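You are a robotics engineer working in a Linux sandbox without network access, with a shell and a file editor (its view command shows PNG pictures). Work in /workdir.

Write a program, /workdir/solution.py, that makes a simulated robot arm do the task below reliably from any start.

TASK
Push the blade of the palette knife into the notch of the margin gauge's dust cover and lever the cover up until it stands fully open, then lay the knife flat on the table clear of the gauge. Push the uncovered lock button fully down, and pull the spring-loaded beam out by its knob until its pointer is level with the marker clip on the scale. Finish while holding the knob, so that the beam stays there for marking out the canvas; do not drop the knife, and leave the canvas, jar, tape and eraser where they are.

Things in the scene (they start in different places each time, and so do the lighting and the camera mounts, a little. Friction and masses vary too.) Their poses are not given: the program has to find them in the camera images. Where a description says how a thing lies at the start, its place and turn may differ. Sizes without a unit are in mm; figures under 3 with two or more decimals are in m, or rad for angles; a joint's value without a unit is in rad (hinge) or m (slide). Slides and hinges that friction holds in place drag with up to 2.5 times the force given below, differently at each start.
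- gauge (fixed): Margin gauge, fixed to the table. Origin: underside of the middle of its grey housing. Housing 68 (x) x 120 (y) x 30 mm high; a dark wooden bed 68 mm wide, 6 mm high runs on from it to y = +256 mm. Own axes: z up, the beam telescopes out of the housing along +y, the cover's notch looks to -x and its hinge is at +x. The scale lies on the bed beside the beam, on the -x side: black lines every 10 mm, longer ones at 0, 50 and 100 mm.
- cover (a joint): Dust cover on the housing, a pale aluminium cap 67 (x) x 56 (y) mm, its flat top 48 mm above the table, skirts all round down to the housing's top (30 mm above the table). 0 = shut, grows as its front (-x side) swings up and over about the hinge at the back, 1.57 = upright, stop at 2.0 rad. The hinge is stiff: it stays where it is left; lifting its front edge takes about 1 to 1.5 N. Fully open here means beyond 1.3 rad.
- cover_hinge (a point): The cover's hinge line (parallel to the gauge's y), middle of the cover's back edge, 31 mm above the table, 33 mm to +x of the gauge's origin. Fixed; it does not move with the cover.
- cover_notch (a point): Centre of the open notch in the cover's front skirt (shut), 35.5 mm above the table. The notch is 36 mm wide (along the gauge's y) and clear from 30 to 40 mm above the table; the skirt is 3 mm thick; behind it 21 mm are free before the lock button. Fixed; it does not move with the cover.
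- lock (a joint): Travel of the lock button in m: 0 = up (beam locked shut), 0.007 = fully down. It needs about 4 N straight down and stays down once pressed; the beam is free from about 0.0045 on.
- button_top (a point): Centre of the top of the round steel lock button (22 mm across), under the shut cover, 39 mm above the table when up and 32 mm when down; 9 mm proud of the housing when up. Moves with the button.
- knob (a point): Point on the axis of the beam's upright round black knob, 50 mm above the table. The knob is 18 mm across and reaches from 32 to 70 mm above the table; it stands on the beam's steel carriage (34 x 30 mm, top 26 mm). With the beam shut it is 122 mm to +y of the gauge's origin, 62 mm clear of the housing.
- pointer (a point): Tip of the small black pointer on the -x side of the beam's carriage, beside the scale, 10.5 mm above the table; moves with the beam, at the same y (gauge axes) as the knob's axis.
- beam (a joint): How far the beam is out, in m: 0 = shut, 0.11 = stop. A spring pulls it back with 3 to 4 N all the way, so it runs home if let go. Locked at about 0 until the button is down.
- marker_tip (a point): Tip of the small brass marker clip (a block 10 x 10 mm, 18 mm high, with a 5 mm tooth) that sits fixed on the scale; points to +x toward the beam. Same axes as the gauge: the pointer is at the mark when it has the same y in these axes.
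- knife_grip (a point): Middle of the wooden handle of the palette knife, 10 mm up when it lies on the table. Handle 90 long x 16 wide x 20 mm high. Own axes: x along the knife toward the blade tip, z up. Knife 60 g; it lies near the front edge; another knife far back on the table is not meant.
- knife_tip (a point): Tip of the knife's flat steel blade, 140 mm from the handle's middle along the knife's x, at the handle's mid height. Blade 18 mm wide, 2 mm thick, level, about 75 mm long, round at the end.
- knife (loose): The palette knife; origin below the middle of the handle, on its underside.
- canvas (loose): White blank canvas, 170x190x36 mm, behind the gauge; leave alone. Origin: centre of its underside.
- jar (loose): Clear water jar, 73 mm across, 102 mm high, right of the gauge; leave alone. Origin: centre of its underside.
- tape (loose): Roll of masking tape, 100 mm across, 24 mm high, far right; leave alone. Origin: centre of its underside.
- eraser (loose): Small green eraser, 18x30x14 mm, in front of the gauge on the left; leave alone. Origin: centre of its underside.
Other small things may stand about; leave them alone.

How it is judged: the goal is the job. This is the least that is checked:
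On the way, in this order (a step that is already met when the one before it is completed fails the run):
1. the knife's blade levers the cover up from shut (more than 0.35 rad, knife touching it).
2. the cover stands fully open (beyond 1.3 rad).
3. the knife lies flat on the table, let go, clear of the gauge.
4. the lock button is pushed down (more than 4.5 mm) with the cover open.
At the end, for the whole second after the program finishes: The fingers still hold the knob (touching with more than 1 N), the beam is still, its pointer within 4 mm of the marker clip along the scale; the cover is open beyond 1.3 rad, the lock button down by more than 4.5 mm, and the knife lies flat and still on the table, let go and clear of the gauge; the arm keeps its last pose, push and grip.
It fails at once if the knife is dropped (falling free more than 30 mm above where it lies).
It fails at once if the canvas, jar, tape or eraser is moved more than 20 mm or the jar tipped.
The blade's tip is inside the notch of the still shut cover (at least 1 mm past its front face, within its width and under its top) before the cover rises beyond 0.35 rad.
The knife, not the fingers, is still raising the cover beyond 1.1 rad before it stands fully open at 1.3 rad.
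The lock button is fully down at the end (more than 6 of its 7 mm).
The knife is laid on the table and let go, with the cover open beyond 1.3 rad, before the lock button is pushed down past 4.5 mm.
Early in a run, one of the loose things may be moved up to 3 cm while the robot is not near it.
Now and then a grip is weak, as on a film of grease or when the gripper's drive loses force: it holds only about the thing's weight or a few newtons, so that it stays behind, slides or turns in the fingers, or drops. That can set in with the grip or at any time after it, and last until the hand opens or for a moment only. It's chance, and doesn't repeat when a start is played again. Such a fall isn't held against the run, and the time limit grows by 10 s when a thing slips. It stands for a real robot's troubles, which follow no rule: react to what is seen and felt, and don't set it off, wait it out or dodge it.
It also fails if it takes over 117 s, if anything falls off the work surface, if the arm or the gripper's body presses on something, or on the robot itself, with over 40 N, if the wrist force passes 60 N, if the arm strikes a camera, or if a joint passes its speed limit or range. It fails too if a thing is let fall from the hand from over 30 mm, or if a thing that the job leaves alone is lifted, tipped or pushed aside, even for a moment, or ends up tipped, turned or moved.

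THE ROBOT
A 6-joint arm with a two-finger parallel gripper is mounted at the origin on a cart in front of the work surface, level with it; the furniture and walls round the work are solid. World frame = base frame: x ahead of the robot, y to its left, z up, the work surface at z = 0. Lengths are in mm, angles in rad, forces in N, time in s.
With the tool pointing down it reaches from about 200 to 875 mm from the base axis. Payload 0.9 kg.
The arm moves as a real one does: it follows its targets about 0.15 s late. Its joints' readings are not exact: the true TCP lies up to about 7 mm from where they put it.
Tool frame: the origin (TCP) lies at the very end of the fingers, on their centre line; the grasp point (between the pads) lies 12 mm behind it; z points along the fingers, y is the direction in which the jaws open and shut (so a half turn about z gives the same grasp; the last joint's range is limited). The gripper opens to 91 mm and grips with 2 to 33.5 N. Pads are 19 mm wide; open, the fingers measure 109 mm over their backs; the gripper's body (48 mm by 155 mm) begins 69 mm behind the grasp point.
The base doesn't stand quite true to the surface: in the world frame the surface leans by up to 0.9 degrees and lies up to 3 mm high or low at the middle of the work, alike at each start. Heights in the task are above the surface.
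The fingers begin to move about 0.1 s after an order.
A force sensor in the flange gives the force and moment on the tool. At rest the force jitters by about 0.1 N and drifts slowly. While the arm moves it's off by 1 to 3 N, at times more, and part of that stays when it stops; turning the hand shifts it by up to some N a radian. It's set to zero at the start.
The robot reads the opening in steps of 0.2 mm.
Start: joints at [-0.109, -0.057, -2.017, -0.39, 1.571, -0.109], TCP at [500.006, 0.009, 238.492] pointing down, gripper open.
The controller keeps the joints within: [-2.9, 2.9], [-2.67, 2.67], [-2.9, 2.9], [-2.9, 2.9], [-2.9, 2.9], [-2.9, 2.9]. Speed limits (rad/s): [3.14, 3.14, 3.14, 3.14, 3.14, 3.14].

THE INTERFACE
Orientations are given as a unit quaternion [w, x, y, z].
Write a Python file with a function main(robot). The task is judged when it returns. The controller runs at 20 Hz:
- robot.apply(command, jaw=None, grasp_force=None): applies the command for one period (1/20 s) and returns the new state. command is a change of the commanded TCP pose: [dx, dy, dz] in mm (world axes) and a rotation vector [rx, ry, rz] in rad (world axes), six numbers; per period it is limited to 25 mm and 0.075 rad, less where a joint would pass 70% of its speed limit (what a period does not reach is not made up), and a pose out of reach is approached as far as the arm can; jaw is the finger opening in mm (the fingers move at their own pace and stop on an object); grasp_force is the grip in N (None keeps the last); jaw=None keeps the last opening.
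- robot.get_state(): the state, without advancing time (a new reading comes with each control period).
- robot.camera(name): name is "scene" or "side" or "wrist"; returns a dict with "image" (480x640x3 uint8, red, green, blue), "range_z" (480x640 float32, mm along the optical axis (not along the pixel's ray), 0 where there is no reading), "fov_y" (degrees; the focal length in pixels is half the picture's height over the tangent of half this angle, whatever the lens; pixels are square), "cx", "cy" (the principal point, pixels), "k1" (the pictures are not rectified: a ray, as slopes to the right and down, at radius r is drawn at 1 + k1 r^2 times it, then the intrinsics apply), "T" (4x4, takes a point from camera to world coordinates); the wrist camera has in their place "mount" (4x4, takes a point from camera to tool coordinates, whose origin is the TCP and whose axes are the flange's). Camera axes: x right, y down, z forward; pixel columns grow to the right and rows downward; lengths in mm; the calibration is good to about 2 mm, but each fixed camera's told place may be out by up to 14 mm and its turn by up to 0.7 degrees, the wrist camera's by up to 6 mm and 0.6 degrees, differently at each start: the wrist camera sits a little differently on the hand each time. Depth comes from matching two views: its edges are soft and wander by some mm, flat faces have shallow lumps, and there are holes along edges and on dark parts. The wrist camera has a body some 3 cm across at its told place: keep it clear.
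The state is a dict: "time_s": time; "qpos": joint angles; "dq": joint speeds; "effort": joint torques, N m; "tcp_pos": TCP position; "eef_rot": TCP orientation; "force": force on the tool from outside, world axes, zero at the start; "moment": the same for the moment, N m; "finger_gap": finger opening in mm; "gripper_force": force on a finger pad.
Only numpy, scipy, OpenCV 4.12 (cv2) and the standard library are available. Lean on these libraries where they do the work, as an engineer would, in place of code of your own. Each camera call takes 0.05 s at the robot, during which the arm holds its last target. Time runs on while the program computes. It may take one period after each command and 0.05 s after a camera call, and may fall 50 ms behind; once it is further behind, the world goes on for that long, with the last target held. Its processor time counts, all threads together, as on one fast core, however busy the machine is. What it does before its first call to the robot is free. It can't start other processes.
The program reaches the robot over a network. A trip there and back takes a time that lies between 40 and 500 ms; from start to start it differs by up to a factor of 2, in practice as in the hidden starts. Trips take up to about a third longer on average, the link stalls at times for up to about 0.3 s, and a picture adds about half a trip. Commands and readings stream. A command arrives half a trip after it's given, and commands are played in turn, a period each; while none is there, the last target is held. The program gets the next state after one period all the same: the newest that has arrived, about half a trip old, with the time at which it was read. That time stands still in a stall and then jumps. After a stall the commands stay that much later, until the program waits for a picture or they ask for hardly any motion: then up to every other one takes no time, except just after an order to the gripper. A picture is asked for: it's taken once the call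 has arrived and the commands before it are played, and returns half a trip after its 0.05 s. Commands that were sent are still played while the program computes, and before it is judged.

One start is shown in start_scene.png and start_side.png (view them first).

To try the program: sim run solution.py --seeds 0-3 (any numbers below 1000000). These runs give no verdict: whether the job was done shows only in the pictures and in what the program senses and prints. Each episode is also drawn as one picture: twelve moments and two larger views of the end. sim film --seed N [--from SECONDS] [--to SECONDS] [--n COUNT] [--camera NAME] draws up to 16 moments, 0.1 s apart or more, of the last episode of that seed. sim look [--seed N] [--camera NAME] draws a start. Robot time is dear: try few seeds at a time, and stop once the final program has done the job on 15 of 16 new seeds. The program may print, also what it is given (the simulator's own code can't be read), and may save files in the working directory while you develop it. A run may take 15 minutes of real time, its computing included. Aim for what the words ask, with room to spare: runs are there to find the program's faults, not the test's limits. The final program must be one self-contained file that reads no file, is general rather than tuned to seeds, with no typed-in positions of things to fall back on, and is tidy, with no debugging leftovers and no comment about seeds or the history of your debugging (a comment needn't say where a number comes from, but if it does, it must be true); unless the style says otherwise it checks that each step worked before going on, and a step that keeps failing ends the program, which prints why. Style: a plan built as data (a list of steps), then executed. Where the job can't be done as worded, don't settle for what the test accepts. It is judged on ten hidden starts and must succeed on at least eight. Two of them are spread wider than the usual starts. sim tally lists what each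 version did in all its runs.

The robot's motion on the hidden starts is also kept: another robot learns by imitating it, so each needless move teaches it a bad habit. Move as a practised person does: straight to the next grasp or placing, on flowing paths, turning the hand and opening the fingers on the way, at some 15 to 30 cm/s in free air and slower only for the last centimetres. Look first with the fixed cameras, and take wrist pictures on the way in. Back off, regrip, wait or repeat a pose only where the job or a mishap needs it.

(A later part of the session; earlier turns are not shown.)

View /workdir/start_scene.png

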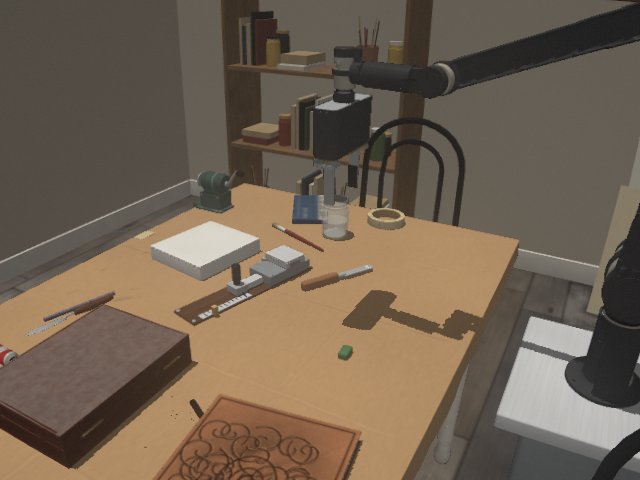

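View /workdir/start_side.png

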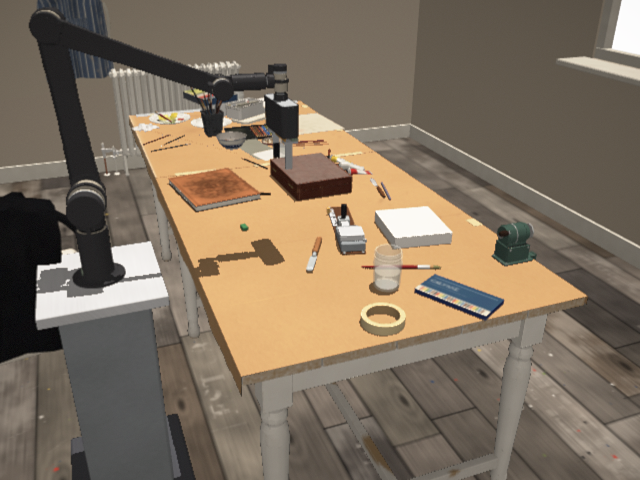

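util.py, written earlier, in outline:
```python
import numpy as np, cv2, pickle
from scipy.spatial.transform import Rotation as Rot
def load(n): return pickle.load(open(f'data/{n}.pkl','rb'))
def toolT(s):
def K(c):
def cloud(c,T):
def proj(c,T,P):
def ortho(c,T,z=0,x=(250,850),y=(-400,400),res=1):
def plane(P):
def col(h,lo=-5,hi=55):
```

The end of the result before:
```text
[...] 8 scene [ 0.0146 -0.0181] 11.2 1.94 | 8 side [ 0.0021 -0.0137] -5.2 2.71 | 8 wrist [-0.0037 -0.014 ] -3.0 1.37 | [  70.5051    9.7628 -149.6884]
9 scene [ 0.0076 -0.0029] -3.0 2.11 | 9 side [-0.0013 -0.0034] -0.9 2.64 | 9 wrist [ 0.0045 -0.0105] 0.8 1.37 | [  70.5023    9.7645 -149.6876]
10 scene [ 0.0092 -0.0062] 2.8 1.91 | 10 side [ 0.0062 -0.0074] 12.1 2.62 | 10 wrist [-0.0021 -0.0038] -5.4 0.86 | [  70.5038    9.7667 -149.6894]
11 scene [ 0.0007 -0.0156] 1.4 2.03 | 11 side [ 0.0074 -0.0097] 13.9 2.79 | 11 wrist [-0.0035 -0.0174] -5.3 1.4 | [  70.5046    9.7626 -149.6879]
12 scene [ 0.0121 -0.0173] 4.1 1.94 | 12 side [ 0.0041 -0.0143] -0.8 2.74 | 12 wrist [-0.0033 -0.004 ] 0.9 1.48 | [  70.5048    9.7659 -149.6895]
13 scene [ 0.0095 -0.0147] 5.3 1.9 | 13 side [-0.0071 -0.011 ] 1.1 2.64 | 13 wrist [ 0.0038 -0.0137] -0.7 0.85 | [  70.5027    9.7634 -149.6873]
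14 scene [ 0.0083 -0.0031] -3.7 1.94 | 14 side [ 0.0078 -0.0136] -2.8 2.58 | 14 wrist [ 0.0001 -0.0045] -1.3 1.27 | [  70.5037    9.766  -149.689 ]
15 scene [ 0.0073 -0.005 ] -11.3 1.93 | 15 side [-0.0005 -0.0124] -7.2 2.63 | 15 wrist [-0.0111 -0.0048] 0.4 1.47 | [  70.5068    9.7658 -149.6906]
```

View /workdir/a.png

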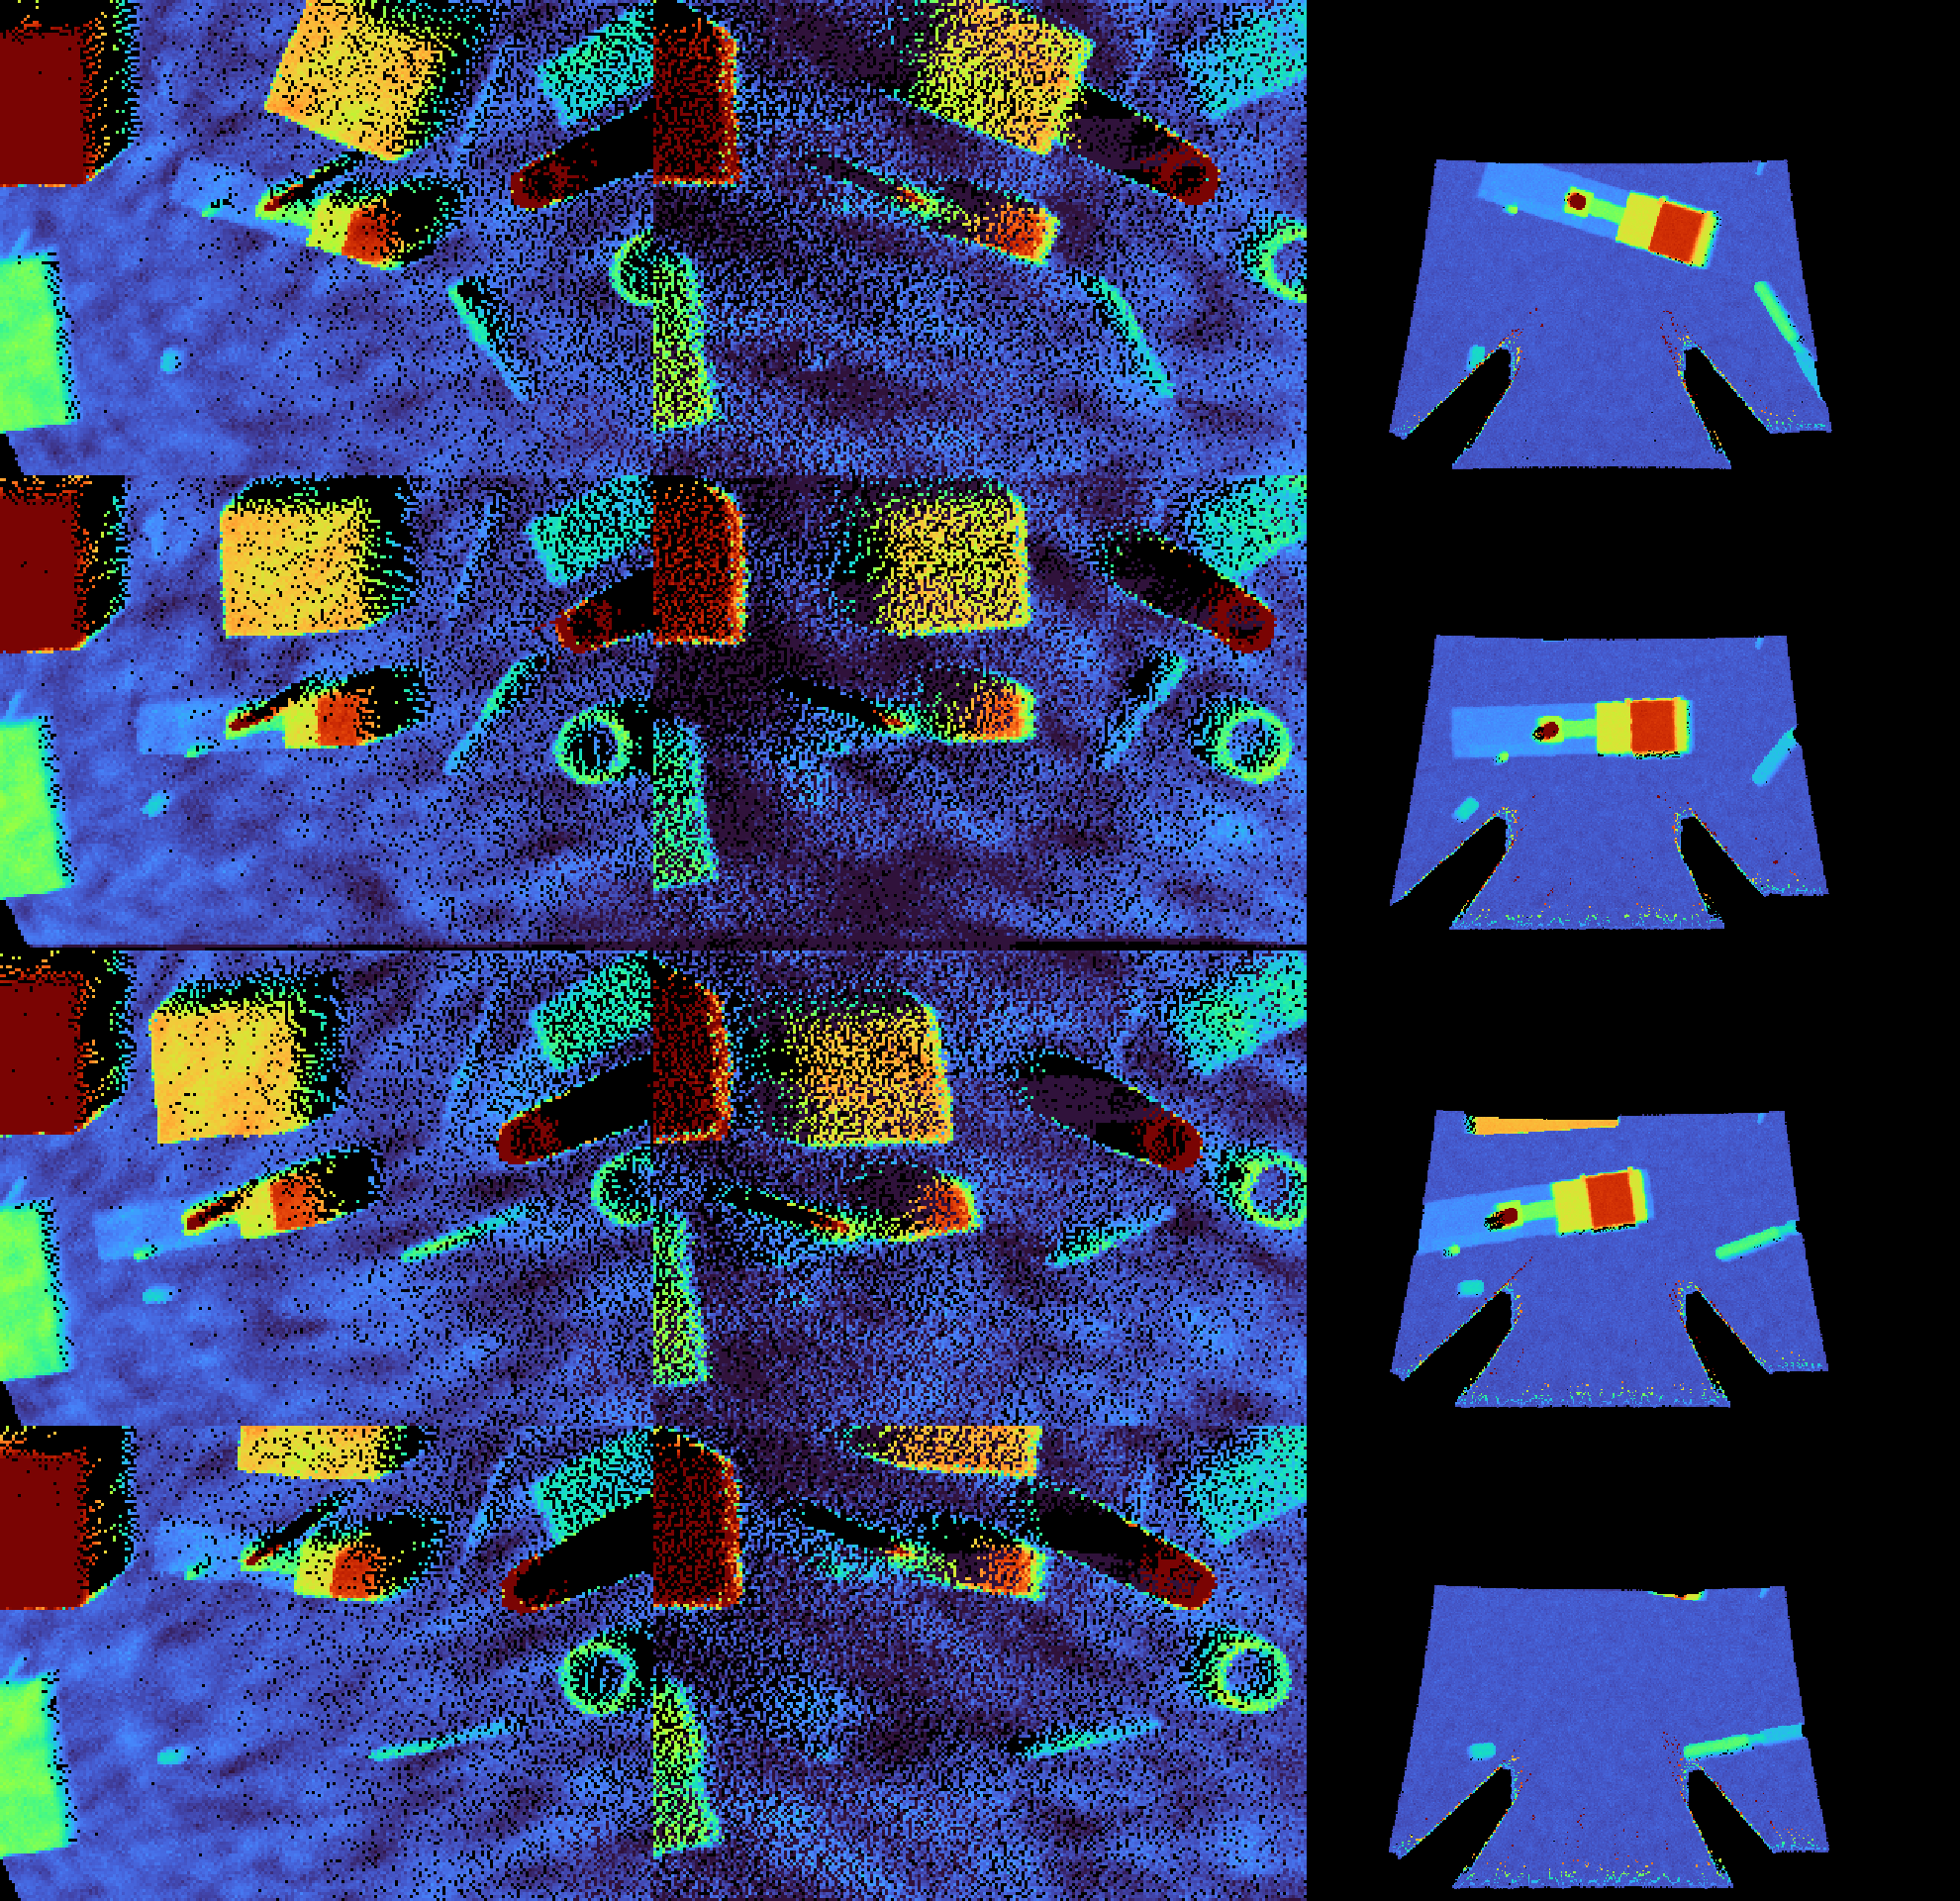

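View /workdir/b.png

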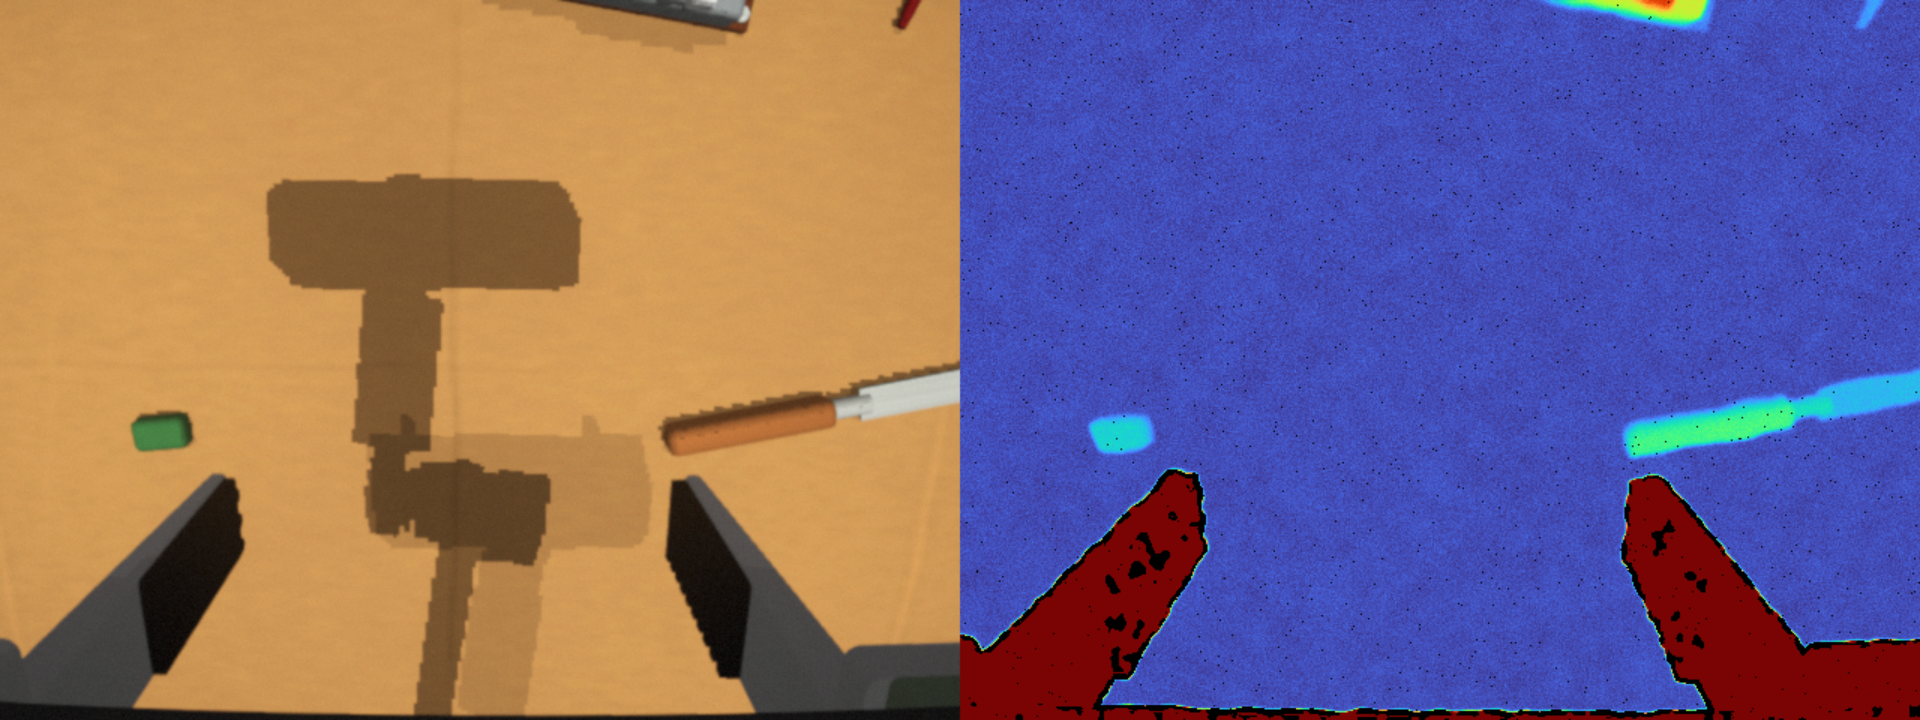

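```bash
cd /workdir; python3 - <<'E'
from util import *
np.set_printoptions(precision=2,suppress=True)
rows=[]
for s in (13,4):
    d=load(f's{s}');c=d['wrist'];P=cloud(c,c['mount']);m=np.isfinite(P[...,2])&(P[...,2]<25);Q=P[m];C=np.clip(c['image'][m].astype(int)*2+50,0,255)
    r=[]
    for a,b,sel in((1,2,Q[:,0]<99),(0,2,Q[:,1]>0),(0,2,Q[:,1]<0)):
        im=np.zeros((600,640,3),np.uint8)
        for g in range(-100,100,10):
            cv2.line(im,(320+g*5,0),(320+g*5,600),(0,60,0) if g else (0,0,200));cv2.line(im,(0,480+g*5),(640,480+g*5),(0,60,0) if g else (0,0,200))
        u=(320+Q[sel,a]*5).astype(int);v=(480+Q[sel,b]*5).astype(int);k=(u>=0)&(u<640)&(v>=0)&(v<600);im[v[k],u[k]]=C[sel][k];r.append(im)
    rows.append(np.hstack(r))
d=load('s13');im=d['wrist']['image'][300:480,::,::-1];rows.append(cv2.resize((255*(im/255)**.5).astype(np.uint8),None,fx=3,fy=3,interpolation=cv2.INTER_CUBIC))
cv2.imwrite('a.png',np.vstack(rows))
r=[]
for s in range(16):
    d=load(f's{s}');c=d['scene'];P=cloud(c,c['T']);pl,_=plane(P);r.append(cv2.resize(col(hmap(P,P[...,2]-P[...,:2]@pl[:2]-pl[2],res=5,x=(230,980),y=(-600,400)),hi=105),None,fx=2.4,fy=2.4,interpolation=cv2.INTER_NEAREST))
cv2.imwrite('b.png',np.vstack([np.hstack(r[i:i+4]) for i in range(0,16,4)]))
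E
```

View /workdir/a.png

View /workdir/b.png

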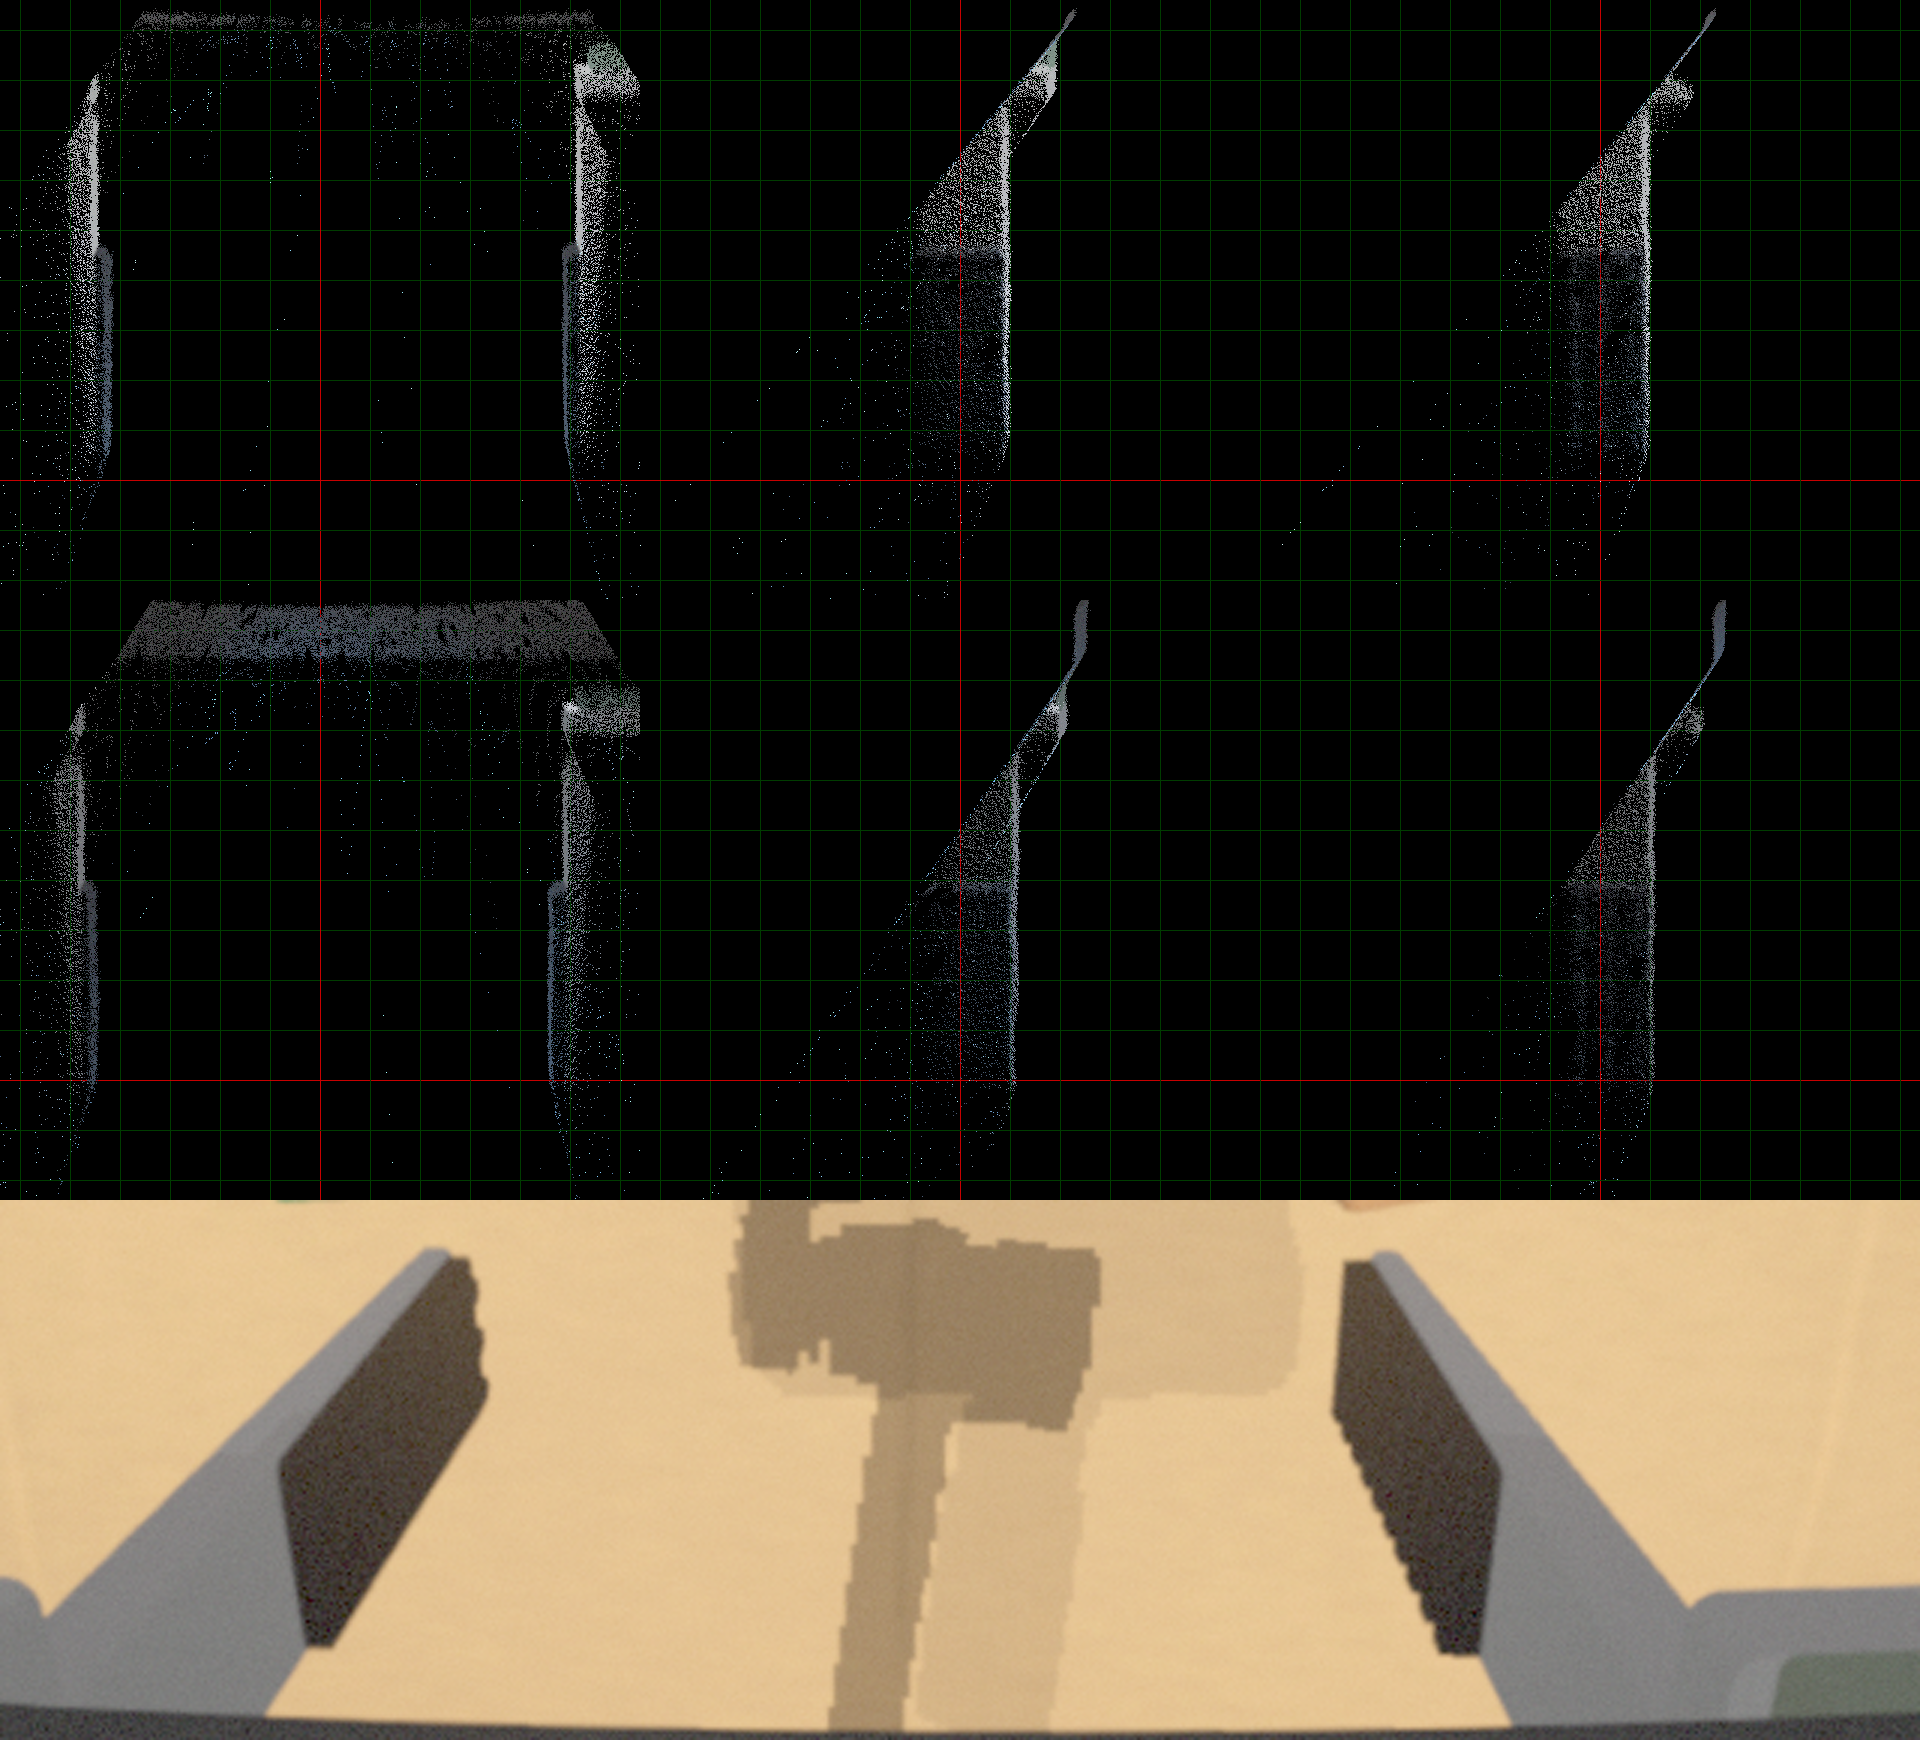

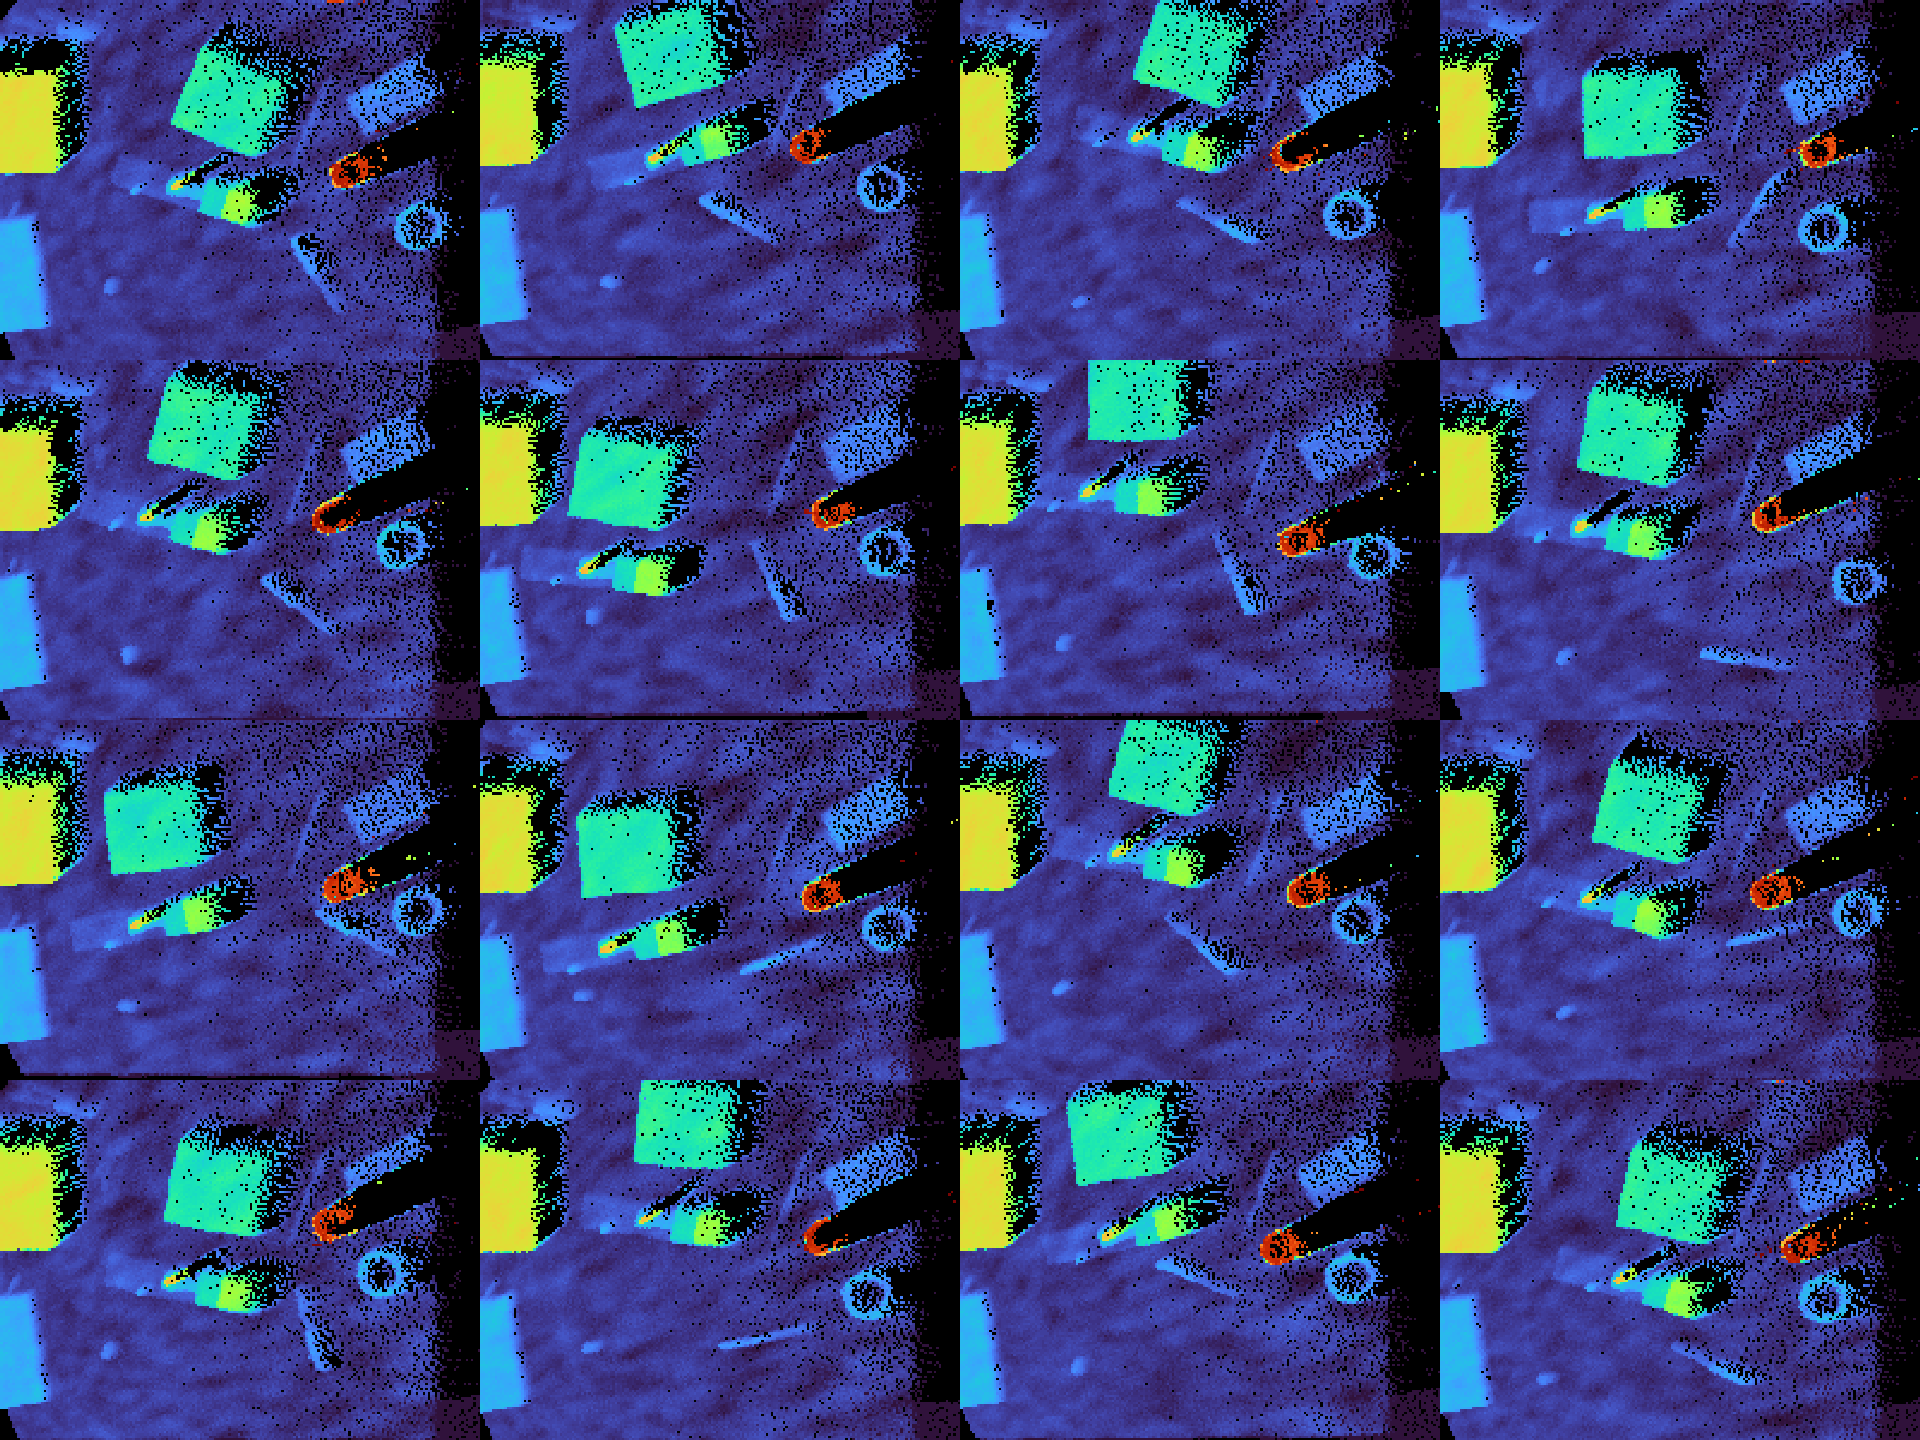

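```bash
cd /workdir; cat > t1.py <<'E'
from util import *
from scipy import ndimage as ni
np.set_printoptions(precision=2,suppress=True)
R=[]
for s in range(16):
    d=load(f's{s}');c=d['wrist'];M=c['mount'];P=cloud(c,M);Q=P[np.isfinite(P[...,2])];g=d['state']['finger_gap']
    B=Q[(Q[:,2]>-32)&(Q[:,2]<-12)&(abs(Q[:,0])<25)]
    xf=np.percentile(B[:,0],90); xf=np.median(B[abs(B[:,0]-xf)<1.2,0])
    I=B[(B[:,0]<xf-3)&(B[:,0]>xf-14)]; yl,yr=np.median(I[I[:,1]<0,1]),np.median(I[I[:,1]>0,1]); y0=(yl+yr)/2
    E=Q[(abs(abs(Q[:,1]-y0)-g/2-1)<.8)&(Q[:,0]<xf-3)&(Q[:,0]>xf-12)&(Q[:,2]>-55)&(Q[:,2]<-30)]
    z0=np.percentile(E[:,2],20); z0=np.median(E[abs(E[:,2]-z0)<1.5,2])
    # colour silhouette of the tip
    zt=[]
    for sg in(-1,1):
        zs=np.arange(z0+30,z0+55,.1);uv=proj(c,M,np.c_[zs*0+xf,zs*0+y0+sg*(g/2+1.3),zs]);r=ni.map_coordinates(c['image'][...,0].astype(float),uv[:,::-1].T,order=1)
        zt.append(zs[np.argmax(r>(r[:30].mean()+r[-30:].mean())/2)]-z0)
    T=toolT(d['state']);M2=M.copy();M2[:3,3]-=[xf-9.5,y0,z0+43]; pl,_=plane(cloud(c,T@M2))
    R.append([xf,y0,yr-yl,z0,*zt,pl@[500,0,1]]);print(s,np.array(R[-1]),len(E))
print(np.mean(R,0),np.std(R,0))
# rectified gauge views
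rows=[]
for s in (0,12,15,11):
    d=load(f's{s}');c=d['wrist'];T=toolT(d['state'])@c['mount'];P=cloud(c,T);pl,_=plane(P);h=P[...,2]-P[...,:2]@pl[:2]-pl[2]
    lab,n=ni.label((h>3)&(h<80));k=np.argmax(np.bincount(lab.ravel())[1:])+1;m=lab==k
    hs=m&(abs(h-30)<1.5); cv=m&(abs(h-48)<3); kn=m&(h>66)
    big=lambda m:(lambda l:l==np.argmax(np.bincount(l.ravel())[1:])+1)(ni.label(m)[0])
    cv=big(cv);k0=P[kn][:,:2].mean(0);c0=P[cv][:,:2].mean(0);ey=(k0-c0)/np.linalg.norm(k0-c0);ex=np.array([ey[1],-ey[0]]);o=k0-122*ey
    print('cover y',(c0-o)@ey,np.median(h[cv]),np.median(h[hs]),np.median(h[kn]))
    G=np.dstack([(P[...,:2]-o)@ex,(P[...,:2]-o)@ey]);ok=np.isfinite(h)
    for C in (c['image'][...,::-1],col(h,-2,72)):
        im=np.zeros((450,1750,3),np.uint8);idx=np.argsort(h[ok])
        for (x,y),cc in zip(G[ok][idx],C[ok][idx]):
            if abs(x)<45: cv2.circle(im,(int(1350-y*5),int(225-x*5)),3,cc.tolist(),-1)
        for y in range(-70,270,10):
            for x in range(-40,50,10): cv2.circle(im,(1350-y*5,225-x*5),3 if x==0 and y%50==0 else 1,(0,255,0),-1)
        rows.append(im)
cv2.imwrite('a.png',np.vstack([rows[i] for i in(2,3,4,5)]))
E
python3 t1.py
```

View /workdir/a.png

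```text
0 [  6.1    2.4   91.63 -44.71  39.6   40.4   -2.68] 825
1 [  6.99  -3.6   91.13 -44.42  40.4   41.4   -2.47] 633
2 [  5.14   1.21  91.35 -42.55  41.3   39.8   -2.14] 690
3 [  9.78   0.59  91.28 -45.73  40.    40.6   -2.54] 732
4 [ 10.43   0.4   91.42 -38.46  39.5   41.3   -3.08] 756
5 [ 13.59   1.91  91.23 -40.92  41.3   40.2   -2.25] 703
6 [  9.12   2.23  91.23 -47.64  40.3   41.1   -2.72] 939
7 [  8.84  -1.29  91.69 -44.15  39.9   41.2   -3.34] 1047
8 [  7.72  -1.82  91.84 -43.94  41.4   39.9   -4.  ] 895
9 [  9.62   2.91  90.93 -45.29  40.8   40.9   -1.51] 611
10 [  6.    -3.48  91.22 -40.37  40.    41.    -2.77] 769
11 [  4.35   1.95  91.57 -40.95  41.6   40.7   -3.26] 710
12 [ 11.12  -0.16  91.51 -46.76  40.8   40.5   -2.81] 1005
13 [  9.14   3.29  91.48 -45.54  41.2   40.5   -3.18] 860
14 [  6.75   1.85  91.22 -44.4   40.9   41.2   -2.68] 678
15 [  9.93  -4.99  91.57 -46.65  40.7   40.7   -3.26] 1145
[  8.41   0.21  91.39 -43.91  40.61  40.71  -2.79] [2.35 2.46 0.23 2.51 0.65 0.47 0.56]
cover y -13.65960477293936 46.76958822795295 29.200141493200796 68.64460974481243
cover y -13.429186808313677 46.84913356336973 29.184313736235325 68.67644891355387
cover y -13.87795277489383 46.86877374310622 29.172066223174582 68.6752207709485
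cover y -13.850204357473432 46.836444031952624 29.194086373604428 68.57230115951143
```

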